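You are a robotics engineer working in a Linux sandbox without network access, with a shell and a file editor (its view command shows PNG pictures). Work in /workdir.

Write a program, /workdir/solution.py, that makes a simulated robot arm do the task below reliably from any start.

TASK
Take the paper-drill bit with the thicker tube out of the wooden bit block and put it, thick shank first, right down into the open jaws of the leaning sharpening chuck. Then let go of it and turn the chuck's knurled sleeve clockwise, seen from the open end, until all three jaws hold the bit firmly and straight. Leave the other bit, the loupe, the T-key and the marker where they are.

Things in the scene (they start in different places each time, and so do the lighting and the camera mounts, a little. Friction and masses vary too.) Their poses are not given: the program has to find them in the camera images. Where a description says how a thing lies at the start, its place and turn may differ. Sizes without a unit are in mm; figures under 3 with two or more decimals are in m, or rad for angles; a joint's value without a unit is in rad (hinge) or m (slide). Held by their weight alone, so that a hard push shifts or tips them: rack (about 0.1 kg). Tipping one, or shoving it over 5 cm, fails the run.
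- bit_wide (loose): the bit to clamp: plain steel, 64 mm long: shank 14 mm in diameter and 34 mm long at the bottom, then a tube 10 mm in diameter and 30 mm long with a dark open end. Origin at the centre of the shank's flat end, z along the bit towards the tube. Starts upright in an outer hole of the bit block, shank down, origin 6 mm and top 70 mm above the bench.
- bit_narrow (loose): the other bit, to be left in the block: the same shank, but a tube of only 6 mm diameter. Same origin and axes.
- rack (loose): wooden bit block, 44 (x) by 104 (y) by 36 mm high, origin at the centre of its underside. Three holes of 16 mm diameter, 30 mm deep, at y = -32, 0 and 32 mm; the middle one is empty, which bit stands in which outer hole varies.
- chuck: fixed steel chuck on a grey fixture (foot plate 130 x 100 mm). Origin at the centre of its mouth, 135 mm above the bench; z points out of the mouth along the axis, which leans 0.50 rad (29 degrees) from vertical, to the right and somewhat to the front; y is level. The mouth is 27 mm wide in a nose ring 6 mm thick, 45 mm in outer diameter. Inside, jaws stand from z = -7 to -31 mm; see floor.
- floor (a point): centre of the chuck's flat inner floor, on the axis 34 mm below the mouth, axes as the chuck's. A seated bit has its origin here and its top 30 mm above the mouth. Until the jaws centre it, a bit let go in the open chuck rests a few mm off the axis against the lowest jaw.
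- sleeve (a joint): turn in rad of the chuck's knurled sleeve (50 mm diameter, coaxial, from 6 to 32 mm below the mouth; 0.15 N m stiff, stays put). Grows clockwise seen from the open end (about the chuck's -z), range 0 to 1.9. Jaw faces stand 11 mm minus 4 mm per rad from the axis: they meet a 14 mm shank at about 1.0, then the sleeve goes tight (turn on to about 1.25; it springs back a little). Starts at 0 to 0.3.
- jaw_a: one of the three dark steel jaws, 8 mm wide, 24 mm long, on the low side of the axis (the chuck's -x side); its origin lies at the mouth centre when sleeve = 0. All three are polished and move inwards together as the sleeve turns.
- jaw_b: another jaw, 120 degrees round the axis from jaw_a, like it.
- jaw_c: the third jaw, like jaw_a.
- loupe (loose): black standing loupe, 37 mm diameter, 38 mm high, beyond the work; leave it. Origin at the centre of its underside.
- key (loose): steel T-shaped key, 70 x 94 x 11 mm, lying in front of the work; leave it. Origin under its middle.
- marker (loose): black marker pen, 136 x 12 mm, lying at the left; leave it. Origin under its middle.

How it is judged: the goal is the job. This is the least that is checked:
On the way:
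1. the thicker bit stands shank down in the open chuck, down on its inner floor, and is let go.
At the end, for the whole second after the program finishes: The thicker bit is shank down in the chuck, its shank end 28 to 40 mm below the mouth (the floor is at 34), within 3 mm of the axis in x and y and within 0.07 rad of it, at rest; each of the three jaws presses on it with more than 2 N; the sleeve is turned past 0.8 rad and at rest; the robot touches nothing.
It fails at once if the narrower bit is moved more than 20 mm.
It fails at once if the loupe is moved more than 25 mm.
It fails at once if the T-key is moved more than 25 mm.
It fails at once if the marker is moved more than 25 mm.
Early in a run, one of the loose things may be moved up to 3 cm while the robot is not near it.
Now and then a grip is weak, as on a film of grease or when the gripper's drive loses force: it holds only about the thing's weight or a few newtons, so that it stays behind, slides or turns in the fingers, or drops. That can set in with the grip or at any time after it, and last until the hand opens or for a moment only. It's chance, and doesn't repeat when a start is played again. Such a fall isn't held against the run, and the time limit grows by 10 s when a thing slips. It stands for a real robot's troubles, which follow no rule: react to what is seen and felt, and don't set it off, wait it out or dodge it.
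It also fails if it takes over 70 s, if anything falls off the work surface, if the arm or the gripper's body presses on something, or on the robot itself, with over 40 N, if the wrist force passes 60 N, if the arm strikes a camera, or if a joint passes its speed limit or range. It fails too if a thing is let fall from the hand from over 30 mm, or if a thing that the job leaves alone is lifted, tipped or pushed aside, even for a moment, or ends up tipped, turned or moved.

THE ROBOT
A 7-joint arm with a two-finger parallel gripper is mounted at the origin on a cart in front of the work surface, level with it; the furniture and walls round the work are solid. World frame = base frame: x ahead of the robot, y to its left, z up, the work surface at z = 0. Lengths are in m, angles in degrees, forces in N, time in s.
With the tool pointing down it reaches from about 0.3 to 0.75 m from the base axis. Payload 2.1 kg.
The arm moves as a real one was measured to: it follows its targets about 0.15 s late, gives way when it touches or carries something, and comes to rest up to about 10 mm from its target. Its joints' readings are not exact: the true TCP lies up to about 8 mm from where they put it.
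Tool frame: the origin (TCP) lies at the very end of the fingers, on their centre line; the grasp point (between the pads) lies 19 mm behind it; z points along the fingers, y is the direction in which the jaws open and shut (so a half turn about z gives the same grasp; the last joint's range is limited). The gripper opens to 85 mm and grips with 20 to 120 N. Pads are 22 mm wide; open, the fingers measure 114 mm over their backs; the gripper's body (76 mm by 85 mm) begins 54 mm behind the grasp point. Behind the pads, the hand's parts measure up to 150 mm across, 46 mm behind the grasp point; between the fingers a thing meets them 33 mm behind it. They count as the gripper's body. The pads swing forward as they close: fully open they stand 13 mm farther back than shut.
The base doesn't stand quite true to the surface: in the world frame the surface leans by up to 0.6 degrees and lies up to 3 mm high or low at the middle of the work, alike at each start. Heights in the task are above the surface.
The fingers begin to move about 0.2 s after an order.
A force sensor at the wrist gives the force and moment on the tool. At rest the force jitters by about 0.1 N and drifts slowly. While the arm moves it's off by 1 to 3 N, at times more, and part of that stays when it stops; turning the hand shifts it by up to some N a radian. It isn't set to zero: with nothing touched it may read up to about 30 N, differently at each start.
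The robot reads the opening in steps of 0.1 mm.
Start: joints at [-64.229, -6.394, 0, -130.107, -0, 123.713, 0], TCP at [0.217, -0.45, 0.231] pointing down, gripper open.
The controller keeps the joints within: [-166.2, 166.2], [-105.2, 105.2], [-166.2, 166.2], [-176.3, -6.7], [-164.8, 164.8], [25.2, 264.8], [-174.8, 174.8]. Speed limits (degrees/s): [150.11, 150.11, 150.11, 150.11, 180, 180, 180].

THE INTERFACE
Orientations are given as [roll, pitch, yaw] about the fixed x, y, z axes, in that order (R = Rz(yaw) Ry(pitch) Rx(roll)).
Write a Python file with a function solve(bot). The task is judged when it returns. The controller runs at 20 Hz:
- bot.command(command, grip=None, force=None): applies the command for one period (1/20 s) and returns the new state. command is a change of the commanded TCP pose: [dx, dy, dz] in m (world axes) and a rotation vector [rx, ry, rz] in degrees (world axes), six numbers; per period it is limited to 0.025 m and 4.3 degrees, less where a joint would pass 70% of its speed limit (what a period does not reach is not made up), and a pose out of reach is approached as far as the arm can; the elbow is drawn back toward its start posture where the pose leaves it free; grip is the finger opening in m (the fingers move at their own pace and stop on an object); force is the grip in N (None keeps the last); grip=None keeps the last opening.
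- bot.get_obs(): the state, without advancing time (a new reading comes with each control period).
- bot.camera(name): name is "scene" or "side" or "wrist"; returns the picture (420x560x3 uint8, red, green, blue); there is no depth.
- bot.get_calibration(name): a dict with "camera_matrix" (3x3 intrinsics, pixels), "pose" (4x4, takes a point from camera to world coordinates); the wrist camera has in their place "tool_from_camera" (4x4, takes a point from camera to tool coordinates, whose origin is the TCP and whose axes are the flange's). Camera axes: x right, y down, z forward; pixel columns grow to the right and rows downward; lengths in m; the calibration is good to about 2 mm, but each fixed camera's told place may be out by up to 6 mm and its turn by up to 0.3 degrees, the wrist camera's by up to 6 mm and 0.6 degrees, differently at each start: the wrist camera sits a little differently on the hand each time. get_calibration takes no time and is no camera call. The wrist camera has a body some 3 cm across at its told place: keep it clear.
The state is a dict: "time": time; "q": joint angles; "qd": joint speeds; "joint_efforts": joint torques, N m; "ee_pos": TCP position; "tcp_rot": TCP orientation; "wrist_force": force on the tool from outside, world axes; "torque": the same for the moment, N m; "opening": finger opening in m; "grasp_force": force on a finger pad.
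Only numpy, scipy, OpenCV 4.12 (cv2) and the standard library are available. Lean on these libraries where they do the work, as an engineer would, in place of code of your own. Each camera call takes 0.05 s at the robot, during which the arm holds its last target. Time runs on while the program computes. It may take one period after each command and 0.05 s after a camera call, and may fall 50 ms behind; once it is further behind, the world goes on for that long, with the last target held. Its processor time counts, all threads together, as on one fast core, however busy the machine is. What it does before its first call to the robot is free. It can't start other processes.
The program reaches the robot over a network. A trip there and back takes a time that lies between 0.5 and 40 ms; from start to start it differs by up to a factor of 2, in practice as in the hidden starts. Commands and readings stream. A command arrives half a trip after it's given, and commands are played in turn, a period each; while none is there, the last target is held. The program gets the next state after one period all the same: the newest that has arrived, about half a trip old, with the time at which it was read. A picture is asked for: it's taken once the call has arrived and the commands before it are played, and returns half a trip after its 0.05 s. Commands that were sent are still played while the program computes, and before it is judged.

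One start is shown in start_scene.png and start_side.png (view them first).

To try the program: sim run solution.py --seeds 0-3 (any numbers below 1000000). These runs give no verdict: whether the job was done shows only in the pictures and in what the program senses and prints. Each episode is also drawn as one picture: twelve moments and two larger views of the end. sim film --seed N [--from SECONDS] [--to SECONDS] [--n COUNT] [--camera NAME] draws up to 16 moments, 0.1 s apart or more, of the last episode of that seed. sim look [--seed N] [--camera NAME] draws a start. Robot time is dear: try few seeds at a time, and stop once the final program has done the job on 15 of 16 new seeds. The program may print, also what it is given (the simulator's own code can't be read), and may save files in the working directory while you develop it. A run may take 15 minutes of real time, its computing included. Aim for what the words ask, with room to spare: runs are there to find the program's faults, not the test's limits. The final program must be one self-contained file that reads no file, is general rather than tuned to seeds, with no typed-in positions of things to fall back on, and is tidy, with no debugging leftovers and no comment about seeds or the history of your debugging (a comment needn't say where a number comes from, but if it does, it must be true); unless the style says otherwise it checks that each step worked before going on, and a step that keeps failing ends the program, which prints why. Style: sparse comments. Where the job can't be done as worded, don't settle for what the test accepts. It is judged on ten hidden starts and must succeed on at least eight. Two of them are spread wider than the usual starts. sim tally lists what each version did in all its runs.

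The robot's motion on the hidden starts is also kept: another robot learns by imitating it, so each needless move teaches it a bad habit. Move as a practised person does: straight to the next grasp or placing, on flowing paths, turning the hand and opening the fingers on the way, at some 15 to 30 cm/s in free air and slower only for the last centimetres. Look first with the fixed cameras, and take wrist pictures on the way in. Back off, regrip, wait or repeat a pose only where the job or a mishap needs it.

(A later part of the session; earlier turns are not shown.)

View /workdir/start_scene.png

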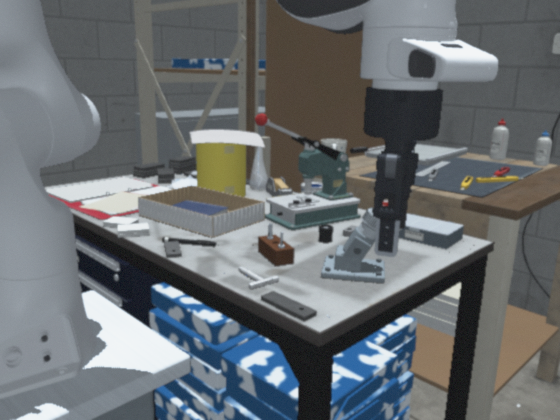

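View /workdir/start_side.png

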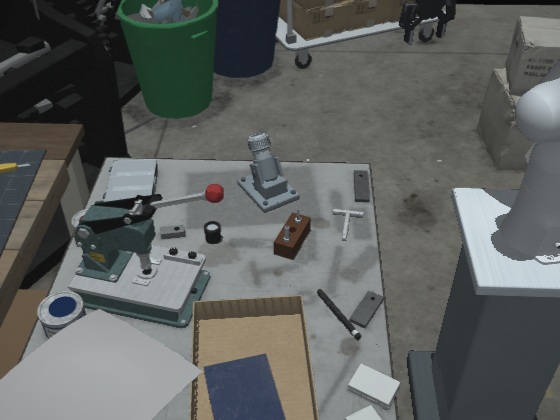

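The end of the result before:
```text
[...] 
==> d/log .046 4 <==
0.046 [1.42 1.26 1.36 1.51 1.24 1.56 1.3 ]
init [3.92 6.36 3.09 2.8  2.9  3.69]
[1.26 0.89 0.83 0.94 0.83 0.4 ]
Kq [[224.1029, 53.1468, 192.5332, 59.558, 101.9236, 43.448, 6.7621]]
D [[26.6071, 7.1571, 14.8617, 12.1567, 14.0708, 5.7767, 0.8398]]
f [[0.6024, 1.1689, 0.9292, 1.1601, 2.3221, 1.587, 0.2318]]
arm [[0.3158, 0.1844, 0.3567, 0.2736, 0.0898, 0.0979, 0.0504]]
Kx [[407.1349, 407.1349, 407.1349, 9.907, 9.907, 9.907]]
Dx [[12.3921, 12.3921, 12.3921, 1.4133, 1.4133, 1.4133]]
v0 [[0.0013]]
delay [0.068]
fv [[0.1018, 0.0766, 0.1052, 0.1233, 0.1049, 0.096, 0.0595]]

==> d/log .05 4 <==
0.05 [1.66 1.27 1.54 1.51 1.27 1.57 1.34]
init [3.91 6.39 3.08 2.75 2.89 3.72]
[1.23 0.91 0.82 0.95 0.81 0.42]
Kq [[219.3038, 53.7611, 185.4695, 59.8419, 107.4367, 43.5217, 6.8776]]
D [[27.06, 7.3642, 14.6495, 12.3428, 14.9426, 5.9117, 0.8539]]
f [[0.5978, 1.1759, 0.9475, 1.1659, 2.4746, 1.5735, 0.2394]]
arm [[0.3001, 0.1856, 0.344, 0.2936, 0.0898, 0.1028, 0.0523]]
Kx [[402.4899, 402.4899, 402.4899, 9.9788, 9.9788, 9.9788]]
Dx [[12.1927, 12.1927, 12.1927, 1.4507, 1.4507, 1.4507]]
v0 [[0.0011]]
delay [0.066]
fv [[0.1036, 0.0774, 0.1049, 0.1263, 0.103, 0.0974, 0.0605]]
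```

```bash
cd /workdir; cat > part_arm.py <<'E'
"""Put the thicker paper-drill bit into the leaning chuck and tighten the sleeve."""
from collections import deque

import cv2
import numpy as np
from scipy.spatial.transform import Rotation

MM = 1e-3
DT = 0.05
EX, EY, EZ = np.eye(3)


class Failure(Exception):
    pass


def unit(v):
    return v / np.linalg.norm(v, axis=-1, keepdims=True)


def turn(rotvec):
    return cv2.Rodrigues(np.asarray(rotvec, float))[0]


def pose(p=(0, 0, 0), R=np.eye(3)):
    T = np.eye(4)
    T[:3, :3], T[:3, 3] = R, p
    return T


def apply(T, X):
    return X @ T[:3, :3].T + T[:3, 3]


def shifted(T, d):
    """T moved by d[:3] and turned about its own origin by d[3:], in the parent's axes."""
    return pose(T[:3, 3] + d[:3], turn(d[3:]) @ T[:3, :3])


def difference(A, B):
    return np.r_[A[:3, 3] - B[:3, 3], Rotation.from_matrix(A[:3, :3] @ B[:3, :3].T).as_rotvec()]


def swing(a, b):
    """The shortest rotation that takes direction a to b."""
    return Rotation.align_vectors([b], [a])[0].as_matrix()


# ---------------------------------------------------------------- motion

LINKS = [(0, .333, 0), (0, 0, -1), (0, .316, 1), (.0825, 0, 1), (-.0825, .384, -1), (0, 0, 1), (.088, 0, 1)]
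JOINT_STIFFNESS = np.diag([220., 53, 190, 60, 100, 43, 6.8])
TOOL_STIFFNESS = np.diag([405.] * 3 + [10.] * 3)
JOINT_FRICTION = np.array([.6, 1.17, .93, 1.16, 2.3, 1.58, .23])
KP,KI,FF,VS,LAM,TAU,DEL=.7,3.,.9,.02,2.,.13,.05


def jacobian(q, tcp):
    T, columns = np.eye(4), []
    for (a, d, twist), angle in zip(LINKS, np.radians(q)):
        T = T @ pose(a * EX, turn(twist * np.pi / 2 * EX)) @ pose(d * EZ, turn(angle * EZ))
        columns.append(np.r_[np.cross(T[:3, 2], tcp - T[:3, 3]), T[:3, 2]])
    return np.array(columns).T


class Arm:
    """A lead pose runs along straight legs; the arm tracks its moving average, which rounds the corners."""

    WINDOW = np.array([1, 2, 3, 3, 3, 2, 1]) / 15

    def __init__(self, bot):
        self.bot = bot
        self.read(bot.get_obs())
        self.lead = self.ref = self.sent = self.expected = self.tcp
        self.trail = deque([self.tcp] * len(self.WINDOW), len(self.WINDOW))
        self.integral, self.offset, self.drag = np.zeros(6), np.zeros(6), np.zeros(7)
        self.previous = self.tcp
        self.grip, self.squeeze = None, None
        self.yielding = False

    def read(self, obs):
        self.obs, self.time = obs, obs["time"]
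        self.tcp = pose(obs["ee_pos"], Rotation.from_euler("xyz", obs["tcp_rot"], degrees=True).as_matrix())

    def update(self, obs):
        elapsed = obs["time"] - self.time
        self.read(obs)
        target = shifted(self.ref, difference(self.previous, self.ref) * DEL / DT)
        self.expected = shifted(self.expected, difference(target, self.expected) * (1 - np.exp(-elapsed / TAU)))
        self.previous = self.ref

    def step(self):
        self.trail.append(self.lead)
        ref = shifted(self.lead, self.WINDOW @ [difference(T, self.lead) for T in self.trail])
        velocity, self.ref = difference(ref, self.ref) / DT, ref
        if not self.yielding:
            error = difference(self.expected, self.tcp)
            J = jacobian(self.obs["q"], self.tcp[:3, 3])
            inverse = np.linalg.pinv(J)
            rates = inverse @ (velocity + LAM * error) - (np.eye(7) - inverse @ J)[2] * np.radians(self.obs["q"][2])
            self.drag = np.clip(self.drag + rates / VS, -1, 1) if VS > 0 else np.tanh(rates/-VS)
            stiffness = JOINT_STIFFNESS + J.T @ TOOL_STIFFNESS @ J
            limit = np.repeat([.012, .05], 3)
            self.integral = np.clip(self.integral + KI * DT * error, -limit, limit)
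            self.offset = FF * J @ np.linalg.solve(stiffness, JOINT_FRICTION * self.drag) + KP * error + self.integral
        d = difference(shifted(ref, self.offset), self.sent)
        d /= max(1, np.linalg.norm(d[:3]) / .024, np.linalg.norm(d[3:]) / .07)
        self.sent = shifted(self.sent, d)
        self.update(self.bot.command(np.r_[d[:3], np.degrees(d[3:])], grip=self.grip, force=self.squeeze))

    def go(self, goal, speed, spin=1.0, watch=None):
        """Lead towards goal (a pose, or a function giving the latest one); False if watch() breaks off."""
        while True:
            d = difference(goal() if callable(goal) else goal, self.lead)
            periods = max(np.linalg.norm(d[:3]) / speed, np.linalg.norm(d[3:]) / spin) / DT
            self.lead = shifted(self.lead, d / max(periods, 1))
            self.step()
            if watch and watch():
                return False
            if periods <= 1:
                return True

    def wait(self, done, seconds):
        end = self.time + seconds
        while not done():
            if self.time > end:
                return False
            self.step()
        return True

    def arrived(self, within):
        return np.linalg.norm(self.lead[:3, 3] - self.tcp[:3, 3]) < within

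    def halt(self):
        self.lead = self.ref = self.expected = self.previous = self.tcp
        self.trail.extend([self.tcp] * len(self.WINDOW))
E
cat > mock.py <<'E'
import pickle,numpy as np,arm as A,dyn
from scipy.spatial.transform import Rotation as Rot
import part_arm as S
class Mock:
    def __init__(s,f,fs=1,dl=0):
        p,k=pickle.load(open(f,'rb'));s.m=A.unpack(p[None]);s.m['f']=s.m['f']*fs;s.k=k;s.q=np.radians(A.Q0)[None];s.v=s.q*0;s.qt=A.Q0.copy();s.p,s.R=A.tcp(A.Q0);s.t=0;s.T=[0];s.Q=[s.q[0]];s.dl=s.m['delay'][0]-.025+dl
    def get_obs(s):
        q=np.degrees(s.q[0]);p,R=A.tcp(q);return dict(time=s.t,q=q,ee_pos=p,tcp_rot=Rot.from_matrix(R).as_euler('xyz',degrees=True))
    def command(s,c,grip=None,force=None):
        s.p=s.p+c[:3];s.R=Rot.from_rotvec(c[3:],degrees=True).as_matrix()@s.R;s.qt=A.ik(s.qt,s.p,s.R,s.k);s.T.append(s.t+.05);s.Q.append(np.radians(s.qt))
        q=np.degrees(s.q[0]);J=dyn.jac(q,A.tcp(q)[0]);M=A.mass(q);Q=np.array(s.Q[-6:])
        for i in range(5):
            qt=np.array([np.interp(s.t-s.dl,s.T[-6:],Q[:,j]) for j in range(7)]);s.q,s.v=A.step(s.m,s.q,s.v,qt[None],J,M,.01);s.t+=.01
        return s.get_obs()
def trial(f,fs,dl,b,m,az,show=False):
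    a=S.Arm(Mock(f,fs,dl));R=a.tcp[:3,:3];log=[];up=a.update
    def u(o):up(o);log.append(a.tcp)
    a.update=u;b=np.array(b);G=lambda z:S.pose([*b,z],R)
    a.go(G(.19),.28);a.go(G(.10),.15);a.go(G(.05),.07);a.wait(lambda:False,.5);i0=len(log)-1;a.wait(lambda:False,.5)
    a.go(G(.088),.05);a.go(G(.19),.2)
    ax=np.array([np.sin(.5)*np.cos(az),np.sin(.5)*np.sin(az),np.cos(.5)]);R2=S.swing(S.EZ,ax)@R;m=np.r_[m,.135];H=lambda s:S.pose(m+ax*s,R2)
    i1=len(log);a.go(H(.11),.25);i2=len(log);a.go(H(.06),.08);a.go(H(.01),.04);a.wait(lambda:False,.7)
    P=np.array([T[:3,3]+T[:3,2]*.044 for T in log])
    e=[(p[:2]-b)*1e3 for p in P[i0:i1+6] if p[2]<.038]
    g=[np.cross(p-m,ax)*1e3 for p in P[i2:] if (p-m)@ax<.005]
    if show:print(np.array(e).T,np.array(g).T,sep='\n')
    return np.linalg.norm(e,axis=1).max(),np.linalg.norm(g,axis=1).max()
CASES=[('d/arm.046_4.pkl',1,0,(.54,.17),(.5,-.075),-.77),('d/arm.046_1.5.pkl',1.25,.02,(.48,.08),(.6,-.13),-1.2),('d/arm.046_4.pkl',.75,.02,(.6,.12),(.52,-.11),-1.55)]
def ev(p):
    S.KP,S.KI,S.FF,S.VS,S.LAM,S.TAU,S.DEL=p;return np.array([trial(*c) for c in CASES])
if __name__=='__main__':
    import itertools,multiprocessing as mp
    ps=[(0,0,0,.02,0,.13,.03),(.7,3,0,.02,0,.13,.03)]+[(kp,ki,ff,vs,lam,.13,.03) for kp in(.5,1.) for ki in (2,4) for ff in(.7,1) for vs in(.03,.1,-.03) for lam in(0,2)]
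    for p,r in zip(ps,mp.Pool(4).map(ev,ps)):print(p,r.T.ravel(),'%.2f'%r.mean())
E
time OMP_NUM_THREADS=1 python3 mock.py
```

```text
(0, 0, 0, 0.02, 0, 0.13, 0.03) [8.05 8.9  6.55 3.27 4.24 3.63] 5.77
(0.7, 3, 0, 0.02, 0, 0.13, 0.03) [4.97 9.21 6.13 2.49 7.92 4.41] 5.86
(0.5, 2, 0.7, 0.03, 0, 0.13, 0.03) [2.42 2.76 3.37 3.01 4.7  2.02] 3.05
(0.5, 2, 0.7, 0.03, 2, 0.13, 0.03) [2.54 4.03 3.54 3.18 4.36 3.28] 3.49
(0.5, 2, 0.7, 0.1, 0, 0.13, 0.03) [2.32 4.34 2.36 3.19 4.86 2.22] 3.22
(0.5, 2, 0.7, 0.1, 2, 0.13, 0.03) [2.06 3.14 3.03 2.82 4.82 2.59] 3.08
(0.5, 2, 0.7, -0.03, 0, 0.13, 0.03) [4.75 6.36 2.9  2.64 3.5  1.86] 3.67
(0.5, 2, 0.7, -0.03, 2, 0.13, 0.03) [4.82 6.62 2.56 3.   3.41 2.31] 3.79
(0.5, 2, 1, 0.03, 0, 0.13, 0.03) [2.56 3.44 4.23 2.35 4.39 2.25] 3.20
(0.5, 2, 1, 0.03, 2, 0.13, 0.03) [2.52 2.84 3.06 2.94 4.18 3.56] 3.18
(0.5, 2, 1, 0.1, 0, 0.13, 0.03) [1.82 3.68 3.5  3.11 4.58 2.54] 3.21
(0.5, 2, 1, 0.1, 2, 0.13, 0.03) [1.58 3.4  3.01 2.31 4.57 2.93] 2.97
(0.5, 2, 1, -0.03, 0, 0.13, 0.03) [3.41 4.77 2.35 2.36 3.84 1.9 ] 3.10
(0.5, 2, 1, -0.03, 2, 0.13, 0.03) [3.23 4.73 2.58 2.79 3.18 2.95] 3.24
(0.5, 4, 0.7, 0.03, 0, 0.13, 0.03) [4.4  3.36 4.83 1.78 9.82 3.17] 4.56
(0.5, 4, 0.7, 0.03, 2, 0.13, 0.03) [3.6  4.41 4.07 2.5  9.73 7.12] 5.24
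(0.5, 4, 0.7, 0.1, 0, 0.13, 0.03) [ 4.8   4.1   3.75  2.24 10.31  4.07] 4.88
(0.5, 4, 0.7, 0.1, 2, 0.13, 0.03) [ 3.46  3.67  2.81  2.4  10.19  4.36] 4.48
(0.5, 4, 0.7, -0.03, 0, 0.13, 0.03) [ 2.85  2.52  3.5   2.53 10.4   3.61] 4.23
(0.5, 4, 0.7, -0.03, 2, 0.13, 0.03) [ 3.11  4.1   3.6   2.54 10.12  6.43] 4.98
(0.5, 4, 1, 0.03, 0, 0.13, 0.03) [4.91 3.53 6.24 1.84 9.   3.43] 4.82
(0.5, 4, 1, 0.03, 2, 0.13, 0.03) [ 3.34  4.51  4.69  2.    8.68 14.62] 6.31
(0.5, 4, 1, 0.1, 0, 0.13, 0.03) [6.73 4.64 4.94 2.13 9.01 4.  ] 5.24
(0.5, 4, 1, 0.1, 2, 0.13, 0.03) [3.08 4.06 3.23 1.63 9.52 4.49] 4.34
(0.5, 4, 1, -0.03, 0, 0.13, 0.03) [2.5  2.15 3.08 2.23 9.6  3.91] 3.91
(0.5, 4, 1, -0.03, 2, 0.13, 0.03) [ 2.81  2.94  3.56  2.17  8.98 11.21] 5.28
(1.0, 2, 0.7, 0.03, 0, 0.13, 0.03) [ 5.14 29.12 14.49  8.04 83.66 16.31] 26.13
(1.0, 2, 0.7, 0.03, 2, 0.13, 0.03) [ 5.13 29.13 14.92  7.21 79.71 18.9 ] 25.83
(1.0, 2, 0.7, 0.1, 0, 0.13, 0.03) [ 6.07 36.78 16.86  9.26 79.9  18.71] 27.93
(1.0, 2, 0.7, 0.1, 2, 0.13, 0.03) [ 5.93 36.4  18.22  8.95 79.14 18.7 ] 27.89
(1.0, 2, 0.7, -0.03, 0, 0.13, 0.03) [ 5.6  26.67 13.44  7.95 81.93 14.25] 24.97
(1.0, 2, 0.7, -0.03, 2, 0.13, 0.03) [ 5.29 29.32 16.11  8.44 77.54 19.94] 26.11
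(1.0, 2, 1, 0.03, 0, 0.13, 0.03) [ 4.64 20.06 13.08  6.46 80.01 12.77] 22.84
(1.0, 2, 1, 0.03, 2, 0.13, 0.03) [ 5.82 17.48 15.82  6.37 78.35 19.15] 23.83
(1.0, 2, 1, 0.1, 0, 0.13, 0.03) [ 5.25 34.53 16.59  9.17 78.01 19.93] 27.25
(1.0, 2, 1, 0.1, 2, 0.13, 0.03) [ 6.2  32.35 15.86  7.4  80.04 18.57] 26.74
(1.0, 2, 1, -0.03, 0, 0.13, 0.03) [ 4.73 18.57 12.29  7.27 74.81 12.62] 21.71
(1.0, 2, 1, -0.03, 2, 0.13, 0.03) [ 3.76 20.63 16.91  7.14 77.82 32.57] 26.47
(1.0, 4, 0.7, 0.03, 0, 0.13, 0.03) [13.51 59.15 67.43  5.56 83.14 50.41] 46.53
(1.0, 4, 0.7, 0.03, 2, 0.13, 0.03) [13.36 57.99 65.67  4.76 81.11 51.41] 45.72
(1.0, 4, 0.7, 0.1, 0, 0.13, 0.03) [20.09 60.27 65.6  24.17 79.44 50.18] 49.96
(1.0, 4, 0.7, 0.1, 2, 0.13, 0.03) [15.58 58.98 65.97 18.27 79.24 47.68] 47.62
(1.0, 4, 0.7, -0.03, 0, 0.13, 0.03) [14.96 59.07 67.29 10.32 79.85 53.65] 47.52
(1.0, 4, 0.7, -0.03, 2, 0.13, 0.03) [13.06 58.34 64.85  3.25 80.16 49.24] 44.81
(1.0, 4, 1, 0.03, 0, 0.13, 0.03) [13.3  59.31 67.52  5.23 77.18 51.97] 45.75
(1.0, 4, 1, 0.03, 2, 0.13, 0.03) [19.05 57.43 65.25 15.05 78.15 50.26] 47.53
(1.0, 4, 1, 0.1, 0, 0.13, 0.03) [14.76 60.33 65.41 10.76 81.47 44.31] 46.17
(1.0, 4, 1, 0.1, 2, 0.13, 0.03) [17.87 58.37 65.66 20.21 80.07 45.67] 47.98
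(1.0, 4, 1, -0.03, 0, 0.13, 0.03) [11.64 59.25 67.62  3.56 80.36 54.09] 46.09
(1.0, 4, 1, -0.03, 2, 0.13, 0.03) [11.7  58.13 65.18  2.2  78.69 56.93] 45.47

real	1m23.881s
user	5m21.917s
sys	0m0.365s
```

```bash
cd /workdir; python3 - <<'E'
s=open('part_arm.py').read()
s=s.replace("KP,KI,FF,VS,LAM,TAU,DEL=.7,3.,.9,.02,2.,.13,.05","JOINT_DAMPING = np.array([26.6, 7.2, 14.9, 12.2, 14.1, 5.8, .84])\nKP,KI,FF,VS,LAM,TAU,DEL,KD,KA,KV=.7,3.,.9,.02,2.,.13,.05,0,0,0")
s=s.replace("velocity, self.ref = difference(ref, self.ref) / DT, ref","velocity, self.ref = difference(ref, self.ref) / DT, ref\n        acceleration, self.velocity = (velocity - self.velocity) / DT, velocity")
s=s.replace("self.previous = self.tcp\n        self.grip","self.previous = self.tcp\n        self.velocity=np.zeros(6);self.error=np.zeros(6)\n        self.grip")
s=s.replace("self.offset = FF * J @ np.linalg.solve(stiffness, JOINT_FRICTION * self.drag) + KP * error + self.integral","self.offset = J @ np.linalg.solve(stiffness, FF*JOINT_FRICTION * self.drag+KV*JOINT_DAMPING*(inverse@velocity)) -KV*.1*velocity+ KP * error + self.integral+KD*(error-self.error)/DT+KA*acceleration*[1,1,1,0,0,0]\n            self.error=error")
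open('part_arm.py','w').write(s)
E
cat > tune.py <<'E'
from mock import *
import multiprocessing as mp
def ev(p):
    S.KP,S.KI,S.FF,S.VS,S.LAM,S.TAU,S.DEL,S.KD,S.KA,S.KV=p;return np.array([trial(*c) for c in CASES])
if __name__=='__main__':
    np.set_printoptions(precision=3)
    mu=np.array([.3,1.8,.9,.07,1,.12,.035,.02,.004,.5]);sg=np.array([.25,.7,.2,.04,1,.025,.015,.03,.005,.4]);lo=[-1,0,0,.005,0,.02,0,-1,-1,0];rng=np.random.default_rng(0);pool=mp.Pool(4)
    for g in range(10):
        X=np.maximum(mu+sg*rng.normal(size=(32,10)),lo);X[0]=mu;R=np.array(pool.map(ev,X));c=np.sqrt((R**2).mean((1,2)));i=np.argsort(c)[:8]
        print(mu,R[0].T.ravel(),c[0],c.min(),flush=True);sg=.6*sg+.4*np.sqrt(((X[i]-mu)**2).mean(0));mu=X[i].mean(0)
    print(mu,sg)
E
time OMP_NUM_THREADS=1 python3 tune.py
```

```text
[0.3   1.8   0.9   0.07  1.    0.12  0.035 0.02  0.004 0.5  ] [1.623 2.186 3.112 1.085 2.868 0.589] 2.115627313063463 1.4335637582596736
[0.249 1.66  0.983 0.054 1.391 0.121 0.033 0.035 0.004 0.945] [1.315 2.383 3.381 0.586 1.142 1.775] 1.9850390629737482 1.3197876994274396
[0.153 1.967 0.921 0.056 1.891 0.121 0.027 0.049 0.004 0.903] [0.679 1.952 2.15  0.587 1.028 1.461] 1.4391810448187579 1.434007960885214
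[0.153 2.089 0.803 0.049 1.6   0.123 0.027 0.05  0.005 1.032] [0.56  2.133 1.819 0.629 1.1   1.215] 1.369478370977469 1.369478370977469
[0.245 2.007 0.799 0.042 1.527 0.13  0.025 0.06  0.004 1.095] [0.855 1.872 1.846 0.696 0.673 1.498] 1.343099221105159 1.2663275418231976
[0.273 2.071 0.787 0.047 2.371 0.13  0.026 0.055 0.003 1.137] [0.778 2.08  1.452 0.719 0.753 1.555] 1.325623363096355 1.2470955195022637
[0.248 1.923 0.812 0.046 2.249 0.129 0.028 0.06  0.004 0.985] [0.767 2.086 1.405 0.563 0.977 1.413] 1.3025354309866082 1.2983079390760273
[0.25  1.979 0.832 0.042 2.352 0.126 0.028 0.061 0.004 0.942] [0.807 2.155 1.304 0.583 0.953 1.529] 1.3280180202084073 1.3280180202084073
[0.252 1.912 0.833 0.036 1.75  0.121 0.024 0.058 0.004 0.961] [0.865 1.727 1.428 0.847 0.754 1.885] 1.3298538120862642 1.3237129019412888
[0.221 1.992 0.846 0.033 1.777 0.114 0.023 0.059 0.003 0.947] [0.648 1.607 1.324 0.993 0.834 1.868] 1.2863632401848524 1.2281031797989284
[0.197 2.128 0.866 0.035 1.816 0.111 0.025 0.062 0.003 0.896] [0.071 0.232 0.056 0.014 0.622 0.013 0.006 0.01  0.002 0.175]

real	6m59.046s
user	27m23.236s
sys	0m0.516s
```

```bash
cd /workdir; python3 - <<'E'
s=open('part_arm.py').read()
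s=s.replace("KP,KI,FF,VS,LAM,TAU,DEL,KD,KA,KV=.7,3.,.9,.02,2.,.13,.05,0,0,0","KP,KI,FF,VS,LAM,TAU,DEL,KD,KA,KV=.2,2.,.85,.04,1.8,.12,.025,.055,.003,.95")
open('part_arm.py','w').write(s)
E
cat > part_vis.py <<'E'


# ---------------------------------------------------------------- vision
# An outline is an array [sample, (point, tangent, outward), xyz] in a thing's own frame.

class View:
    def __init__(self, image, K, camera):
        self.K, self.camera = K, camera
        r, g, b = cv2.split(cv2.GaussianBlur(image.astype(np.float32), (0, 0), .6))
        grey, wood = (r + g + b) / 3, r - 1.5 * g + .5 * b
        scale = 1 / (cv2.blur(grey, (15, 15)) + 25)
        self.grey, self.wood = grey, wood
        self.layers = {"wood": (wood / 80)[..., None], "grey": (grey / 200)[..., None],
                       "all": cv2.merge([np.log(grey + 60) * 1.4, wood * scale, (b - g) * 1.5 * scale])}
        self.clear = np.ones(grey.shape, np.uint8)

    def project(self, X):
        Y = (X - self.camera[:3, 3]) @ self.camera[:3, :3]
        return Y[..., :2] / np.maximum(Y[..., 2:], .01) * self.K[0, 0] + self.K[:2, 2]

    def hidden_by(self, solids):
        view = copy(self)
        view.clear = self.clear.copy()
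        for X in solids:
            hull = cv2.convexHull(np.int32(np.round(self.project(X))))
            cv2.fillConvexPoly(view.clear, hull, 0)
            cv2.polylines(view.clear, [hull], True, 0, 5)
        return view

    def trace(self, outline, T):
        """Points of the outline at pose T, with their pixels and outward image normals."""
        E = outline(apply(np.linalg.inv(T), self.camera[:3, 3]))
        X, tangent, outward = apply(T, E[:, 0]), E[:, 1] @ T[:3, :3].T, E[:, 2] @ T[:3, :3].T
        uv = self.project(X)
        normal = unit(self.project(X + 1e-4 * tangent) - uv + 1e-9)[:, ::-1] * [1, -1]
        flip = ((self.project(X + 1e-4 * outward) - uv) * normal).sum(1) < 0
        normal[flip] *= -1
        return X, uv, normal

    def search(self, outline, layer, poses, shifts, blur, count=1):
        """The poses, each tried at every shift, whose outline lies best along the picture's edges."""
        image = self.layers[layer]
        g = (cv2.Sobel(image, -1, 1, 0) + 1j * cv2.Sobel(image, -1, 0, 1)).reshape(image.shape) / 8
        signed = layer == "wood"
        field = -g[..., 0] if signed else (g * g).sum(2)
        field = field / (abs(field) + (.02 if signed else .02 ** 2)) * self.clear
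        field = cv2.GaussianBlur(np.float32(np.dstack([field.real, field.imag])), (0, 0), blur)
        P = np.float32(self.K @ self.camera[:3, :3].T)
        offsets = np.float32(shifts @ P.T)
        found = []
        for T in poses:
            X, _, normal = self.trace(outline, T)
            n = (normal @ [1, 1j]) ** (1 if signed else 2)
            u, v, w = (offsets[:, [i]] + np.float32((X - self.camera[:3, 3]) @ P[i]) for i in range(3))
            score = cv2.remap(field, u / w, v / w, cv2.INTER_LINEAR).reshape(len(shifts), -1) @ np.float32(
                np.c_[n.real, n.imag].ravel()) / len(X)
            found.append((score.max(), pose(T[:3, 3] + shifts[score.argmax()], T[:3, :3])))
        return [T for _, T in sorted(found, key=lambda f: -f[0])[:count]]

    def edges(self, layer, uv, normal, reach):
        """Offset along each normal to the nearby edge, whether there is one, and whether it is in sight."""
        s = np.arange(-reach - 1, reach + 1.01, .5)
        at = np.float32(uv[:, None] + normal[:, None] * s[:, None])
        profile = np.atleast_3d(cv2.remap(self.layers[layer], at, None, cv2.INTER_LINEAR))
        slope = profile[:, 2:] - profile[:, :-2]
        slope = {"wood": -slope[..., 0], "grey": slope[..., 0], "all": np.linalg.norm(slope, axis=2)}[layer]
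        a, b, c, s = slope[:, :-2], slope[:, 1:-1], slope[:, 2:], s[2:-2]
        strength = np.where((b >= a) & (b >= c) & (b > .018), np.sqrt(abs(b)), 0) * np.exp(-(s / reach) ** 2)
        k = np.arange(len(uv)), strength.argmax(1)
        offset = s[k[1]] + .25 * (a[k] - c[k]) / np.minimum(a[k] - 2 * b[k] + c[k], -1e-6)
        seen = cv2.remap(self.clear, at, None, cv2.INTER_NEAREST).all(1)
        return offset, seen & (strength[k] > 0), seen

    def fit(self, outline, layer, T, sigma, reaches=(3, 2, 1.5, 1.5), prior=None):
        """Refine pose T, held to the prior by sigma (mm, degrees, own axes); also gives the share of edge found."""
        prior = T if prior is None else prior
        stiffness = np.diag(1 / (np.array(sigma) * np.repeat([MM, np.pi / 180], 3)) ** 2)
        for reach in reaches:
            X, uv, normal = self.trace(outline, T)
            offset, found, seen = self.edges(layer, uv, normal, reach)
            motions = [axis + 0 * X for axis in T[:3, :3].T] + [np.cross(axis, X - T[:3, 3]) for axis in T[:3, :3].T]
            J = ((self.project(X + 1e-5 * np.array(motions)) - uv) * normal).sum(2).T / 1e-5
            pull, d = difference(np.linalg.inv(T) @ prior, np.eye(4)), np.zeros(6)
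            for _ in range(3):
                weight = 2 * found / (1 + ((offset - J @ d) / (.3 * reach)) ** 2)
                d = np.linalg.solve(J.T * weight @ J + stiffness, J.T @ (weight * offset) + stiffness @ pull)
            T = T @ pose(d[:3], turn(d[3:]))
        return T, np.sum(found & (abs(offset - J @ d) < .7)) / max(seen.sum(), len(X) / 3)


def line(a, b, outward=EZ, n=10):
    a, b = np.array(a) * MM, np.array(b) * MM
    X = a + (b - a) * np.linspace(.08, .92, n)[:, None]
    return np.stack([X, unit(b - a) + 0 * X, outward + 0 * X], 1)


def circle(centre, radius, n=24):
    angle = np.arange(n) * 2 * np.pi / n
    radial = np.c_[np.cos(angle), np.sin(angle), np.zeros(n)]
    return np.stack([(centre + radius * radial) * MM, radial[:, [1, 0, 2]] * [-1, 1, 0], radial], 1)


def flanks(eye, radius, z0, z1, n=8):
    """The two silhouette lines of a cylinder about the z axis."""
    spread = np.arccos(min(1, radius * MM / np.hypot(*eye[:2])))
    sides = [turn(EZ * (np.arctan2(eye[1], eye[0]) + a)) @ EX for a in (-spread, spread)]
    return np.vstack([line(radius * s + z0 * EZ, radius * s + z1 * EZ, s, n) for s in sides])


def facing(ring, eye):
    return ring[((eye - ring[:, 0]) * ring[:, 2]).sum(1) > 0]


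def box(x, y, z):
    return np.array([(a, b, c) for a in x for b in y for c in z]) * MM


def barrel(radius, z0, z1):
    return np.vstack([circle(z * EZ, radius, 12)[:, 0] for z in (z0, z1)])


def unhidden(E, eye, solids):
    ahead = swing(unit(-eye), EZ)
    flat = lambda X: (lambda Y: Y[:, :2] / Y[:, 2:])((X - eye) @ ahead.T)
    for X in solids:
        planes = ConvexHull(flat(X)).equations
        E = E[(flat(E[:, 0]) @ planes[:, :2].T + planes[:, 2]).max(1) > 0]
    return E


def grid(x, y, step, axes=(EX, EY)):
    return np.array([a * axes[0] + b * axes[1] for a in np.arange(x[0], x[1] + step / 2, step)
                     for b in np.arange(y[0], y[1] + step / 2, step)])


def block_edges(eye, half, bottom, top, n):
    """Silhouette of an upright box."""
    E, corners = [], [(1, -1), (1, 1), (-1, 1), (-1, -1)]
    normals = [EX, EY, -EX, -EY]
    shown = [eye @ v > abs(v[:2] @ half) * MM for v in normals]
    for i in range(4):
        a, b = np.multiply(corners[i], half), np.multiply(corners[(i + 1) % 4], half)
        z = bottom if shown[i] else top
        E.append(line([*a, z], [*b, z], normals[i] + (-EZ if shown[i] else EZ), int(n * np.hypot(*(a - b)))))
        if shown[i] != shown[i - 1]:
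            E.append(line([*a, bottom], [*a, top], normals[i] + normals[i - 1], max(1, int(.6 * n * (top - bottom)))))
    return np.vstack(E)


def rack_outline(eye):
    """Origin at the centre of the top face."""
    return block_edges(eye, (22, 52), -36, 0, .22)


def standing_bit_outline(eye, tube=5):
    """The part above the block; origin at the top of the tube."""
    collar = unhidden(circle(-30 * EZ, 7), eye, [barrel(tube + .5, -30, 0)])
    return np.vstack([circle(0 * EZ, tube), circle(0 * EZ, .75 * tube, 12), flanks(eye, tube, -28, 0, 10), collar])


PIVOT = 10.5  # mm from the top of the tube to the middle of the pads' hold
TIP = 64 - PIVOT


def bit_outline(eye):
    """The whole bit; origin at the pivot."""
    top, shoulder, tip = PIVOT, PIVOT - 30, -TIP
    if eye[2] > tip * MM:
        end = facing(circle(tip * EZ, 7, 40), eye)
    else:
        end = circle(tip * EZ, 7, 30)
    collar = circle(shoulder * EZ, 7, 30)
    collar = unhidden(collar, eye, [barrel(5.3, shoulder, top)]) if eye[2] > shoulder * MM else facing(collar, eye)
    rim = circle(top * EZ, 5, 20)
    return np.vstack([end, collar, rim if eye[2] > top * MM else facing(rim, eye),
                      flanks(eye, 7, tip, shoulder, 12), flanks(eye, 5, shoulder, top, 10)])


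LEAN = turn(.5 * EY)
PLATE = np.array([-45.4, 0, -135])


def chuck_outline(eye):
    """Origin at the mouth, z up, x the way the chuck leans."""
    local = eye @ LEAN
    sleeve, body = barrel(26.5, -33, 0) @ LEAN.T, barrel(28, -115, -33) @ LEAN.T
    cheeks = np.vstack([box((-88, -35), (-35, 35), (-125, -95)), box((-18, 18), (-35, 35), (-100, -52)) @ LEAN.T])
    plate = [block_edges(eye - PLATE * MM, (65, 50), 1, 9, .18) + [PLATE * MM, (0, 0, 0), (0, 0, 0)]]
    plate += [circle(PLATE + (51.5 * a, 37.7 * b, 16), 6, 10) for a in (-1, 1) for b in (-1, 1)]
    head = [circle(-6.4 * EZ, 24.2, 48), flanks(local, 24.8, -31, -8, 6), circle(0 * EZ, 14.2, 36)]
    if local[2] < .45 * np.linalg.norm(local):
        head = [flanks(local, 24.8, -31, -8, 8), facing(circle(-32 * EZ, 24.5, 24), local), circle(0 * EZ, 21.5),
                flanks(local, 20.5, -52, -35, 5)]
    return np.vstack([unhidden(np.vstack(plate), eye, [sleeve, body, cheeks]), np.vstack(head) @ LEAN.T])


def setback(opening):
    """How far (mm) the pads stand behind the TCP."""
    return 57.15 * (.9945 - np.sqrt(1 - (opening / MM / 114.3 - .105) ** 2))


def finger_outline(opening):
    """Edges of the pads that face the wrist camera, dark side inwards; tool frame."""
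    z, E = -setback(opening), []
    for s in (-1, 1):
        y = s * opening / MM / 2
        E += [line((-8, y, z), (8, y, z), EZ, 14), line((11, y, z - 9), (11, y, z - 20), EX, 8),
              line((-8.8, y, z), (-8.8, y + 7 * s, z), EZ, 8),
              line((-11, y, z - 10), (-11, y, z - 36), -EX, 10),
              line((-11, y + s, z - 37.5), (-11, y + 5 * s, z - 37.5), EZ, 0)]
    return np.vstack(E)


def hand_solids(opening):
    y, z = opening / MM / 2, -setback(opening)
    solids = [box((-15, 40), (-45, 45), (-100, -75))]
    for s in (-1, 1):
        solids += [box((-11, 11), (s * y, s * (y + 7.5)), (z - 45, z)),
                   box((-8, 8), (s * y, s * (y + 15)), (z - 45, z - 14)),
                   np.vstack([box((-14, 20), (s * (y + 1), s * (y + 28)), (z - 45,)),
                              box((-20, 20), (s * 8, s * 65), (-85,))])]
    return solids


def yawed(T, degrees):
    return [T @ pose(R=turn(np.radians(a) * EZ)) for a in degrees]


def best_fit(view, outline, layer, starts, sigma):
    return max((view.fit(outline, layer, T, sigma) for T in starts), key=lambda f: f[1])


def survey(view, outline, layer, height, yaws):
    """Look for a thing all over the bench within the arm's reach."""
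    poses, shifts = yawed(pose((.525, 0, height)), yaws), grid((-.2, .2), (-.3, .3), .006)
    return best_fit(view, outline, layer, view.search(outline, layer, poses, shifts, 1.3, 4), (20, 20, 1, .2, .2, 10))


def bit_place(rack, end):
    return rack @ pose((0, .032 * end, .034))


def thickness(view, top):
    """How much more the bit there looks like the 10 mm tube than the 6 mm one."""
    scores = []
    for radius in (5, 3):
        outline = lambda eye: np.vstack([flanks(eye, radius, -24, 0, 12), circle(0 * EZ, radius, 12)])
        _, uv, normal = view.trace(outline, top)
        shifts = grid((-1, 1), (-1, 1), .5)[:, None, :2]
        inner, outer = (cv2.remap(view.layers["all"], np.float32(uv + shifts + k * normal), None, cv2.INTER_LINEAR)
                        for k in (-.5, .5))
        scores.append(np.sqrt(np.linalg.norm(outer - inner, axis=2)).mean(1).max())
    return scores[0] - scores[1]
E
sed -i 's/^from collections import deque/from collections import deque\nfrom copy import copy/; s/^from scipy.spatial.transform/from scipy.spatial import ConvexHull\nfrom scipy.spatial.transform/' part_arm.py
cat > viz.py <<'E'
import cv2,numpy as np
def draw(img,view,items,w=200,size=460,txt='',c=None):
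    U=[];C=[]
    for o,T,layer in items:
        X,uv,n=view.trace(o,T);off,f,seen=view.edges(layer,uv,n,1.5);U.append(uv);C+=[(0,255,0) if a and abs(b)<.7 else (0,0,255) if s else (255,0,0) for a,b,s in zip(f,off,seen)]
    U=np.vstack(U);x,y=np.clip((U.mean(0) if c is None else np.array(c)).astype(int)-w//2,0,[560-w,420-w]);f=size/w
    im=cv2.resize(img[y:y+w,x:x+w,::-1],(size,size),interpolation=cv2.INTER_CUBIC)
    for a,c in zip((U-[x,y]+.5)*f-.5,C): cv2.circle(im,tuple(np.int32(np.clip(a,-999,999)*16)),14,c,-1,cv2.LINE_AA,4)
    cv2.putText(im,txt,(5,18),0,.55,(0,255,255),1);return im
def sheet(ims,n=4,f='m1.png'):
    ims=list(ims)+[ims[0]*0]*(-len(ims)%n);cv2.imwrite(f,np.vstack([np.hstack(ims[i:i+n]) for i in range(0,len(ims),n)]))
E
cat > t1.py <<'E'
import pickle,time
exec(open('part_arm.py').read()+open('part_vis.py').read())
from viz import *
np.set_printoptions(precision=1,suppress=True,linewidth=200)
out=[];f=lambda T:difference(T,np.eye(4))*([1e3]*3+[57.3]*3)
for k in(1,0):
    D=pickle.load(open(f'd/s{k}.pkl','rb'));v=View(D['side'],D['side_cal']['camera_matrix'],D['side_cal']['pose'])
    t=time.time();ch,s=survey(v,chuck_outline,'all',.135,range(-150,11,8));t1=time.time();ra,s2=survey(v,rack_outline,'wood',.036,range(-90,90,10))
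    print(f(ch),s,f(ra),s2,t1-t,time.time()-t1,[thickness(v,bit_place(ra,e)) for e in(-1,1)])
    out+=[draw(D['side'],v,[(chuck_outline,ch,'all')],100),draw(D['side'],v,[(rack_outline,ra,'wood')],80)]
L,P,c=pickle.load(open('d/ex.pkl','rb'));K=c['camera_matrix'];M=c['tool_from_camera']
def tool(o):return pose(o['ee_pos'],Rotation.from_euler('xyz',o['tcp_rot'],degrees=True).as_matrix())
for i in(6,9,11,0):
    v=View(P[i][1],K,M);o=lambda e:finger_outline(P[i][2]['opening'])
    T=v.search(o,'all',[np.eye(4)],grid((-.008,.008),(-.008,.008),.001),1.5)[0]
    T,s=v.fit(o,'all',T,(5,5,5,.3,.3,.5),(5,4,3,2,1.5,1.5),np.eye(4));print('fing',f(T),s);out.append(draw(P[i][1],v,[(o,T,'all')],300))
M=np.linalg.inv(T)@M
for i in(4,5,6,7,8):
    t=time.time();tc=tool(P[i][2]);v=View(P[i][1],K,tc@M).hidden_by([apply(tc,X) for X in hand_solids(P[i][2]['opening'])])
    T=v.search(rack_outline,'wood',yawed(ra,range(-20,21,5)),grid((-.04,.04),(-.04,.04),.004),3)[0]
    ra,s=v.fit(rack_outline,'wood',T,(20,20,8,.5,.5,10),(6,4,2,1.5));th=[thickness(v,bit_place(ra,e)) for e in(-1,1)]
    b,sb=v.fit(standing_bit_outline,'all',bit_place(ra,1),(1,1,.5,.5,.5,1))
    print(f(ra),s,np.array(th)*100,f(b),f(np.linalg.inv(ra)@b),sb,time.time()-t);out.append(draw(P[i][1],v,[(rack_outline,ra,'wood'),(standing_bit_outline,b,'all')],200))
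for i in(2,3,9,10,11,12):
    t=time.time();tc=tool(P[i][2]);v=View(P[i][1],K,tc@M).hidden_by([apply(tc,X) for X in hand_solids(P[i][2]['opening'])])
    T=v.search(chuck_outline,'all',[ch],grid((-.02,.02),(-.02,.02),.002),2)[0]
    T,s=v.fit(chuck_outline,'all',T,(10,10,8,.7,.7,3),(5,4,3,2,1.5));print(f(T),s,time.time()-t);out.append(draw(P[i][1],v,[(chuck_outline,T,'all')],200))
out.append(cv2.resize((P[i][1]*(.4+.6*v.clear[...,None])).astype(np.uint8),(460,460)))
sheet(out)
E
OMP_NUM_THREADS=1 python3 t1.py
```

View /workdir/m1.png

```text
[ 687.1 -131.5  135.2   -0.1    0.1  -51. ] 0.7414965986394558 [551.4  64.5  35.7   0.   -0.  -38.8] 0.9285714285714286 0.6834676265716553 0.12378406524658203 [np.float32(-0.0032952428), np.float32(-0.063507676)]
[503.1 -74.5 135.3  -0.1   0.1 -44.3] 0.7297297297297297 [546.5 146.7  35.7   0.    0.1  15.5] 0.9714285714285714 0.3423290252685547 0.1144719123840332 [np.float32(-0.057374924), np.float32(0.104542226)]
fing [ 1.8  3.4 -1.3 -0.2 -0.  -0. ] 0.8
fing [-0.   3.7 -4.9 -0.1  0.  -0.1] 0.75
fing [ 1.9  3.5 -1.  -0.2 -0.1 -0.2] 0.775
fing [ 2.2  3.4 -0.7 -0.1 -0.  -0.2] 0.8375
[556.7 145.1  37.1  -0.2   0.1  15.6] 0.8857142857142857 [-13.8  12.6] [547.6 176.6  71.   -0.5   0.   15.6] [-0.3 32.7 34.  -0.3 -0.1  0. ] 0.7397260273972602 0.040596961975097656
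[555.7 146.8  39.6  -0.3  -0.1  15.4] 0.9142857142857143 [-17.1  13.2] [546.8 178.2  73.4  -0.5  -0.   15.4] [-0.1 32.5 34.1 -0.2  0.2 -0. ] 0.7534246575342466 0.042473793029785156
[555.  147.8  39.9  -0.3  -0.5  15.2] 0.873015873015873 [-20.1  12.1] [546.  179.7  73.7  -0.4  -0.3  15.2] [-0.1 32.9 34.  -0.   0.2  0. ] 0.8472222222222222 0.0416257381439209
[554.7 148.1  40.1  -0.3  -0.8  15.4] 0.9193548387096774 [-20.4  12.4] [545.6 179.9  73.9  -0.3  -0.6  15.4] [ 0.2 32.8 34.1  0.   0.2 -0. ] 0.7777777777777778 0.04043292999267578
[553.9 149.6  41.   -0.3  -1.1  15.3] 0.9615384615384616 [-20.5  16.1] [545.  181.4  74.7  -0.6  -0.8  15.3] [ 0.4 32.7 34.  -0.2  0.3 -0. ] 0.8888888888888888 0.04071211814880371
[508.7 -77.8 143.9  -0.9  -0.5 -45.3] 0.8351648351648352 0.04253435134887695
[508.9 -76.5 144.5  -0.9  -0.6 -45.3] 0.8783068783068783 0.04461669921875
[508.7 -78.  141.9  -1.5   0.1 -45.3] 0.8443396226415094 0.049039363861083984
[508.5 -77.1 141.7  -1.5  -0.  -45.2] 0.8187134502923976 0.044789791107177734
[508.8 -76.6 142.3  -1.5   0.  -45.2] 0.8368421052631579 0.04523897171020508
[509.2 -76.5 141.7  -1.7   0.6 -45.1] 0.7634408602150538 0.04482388496398926
```

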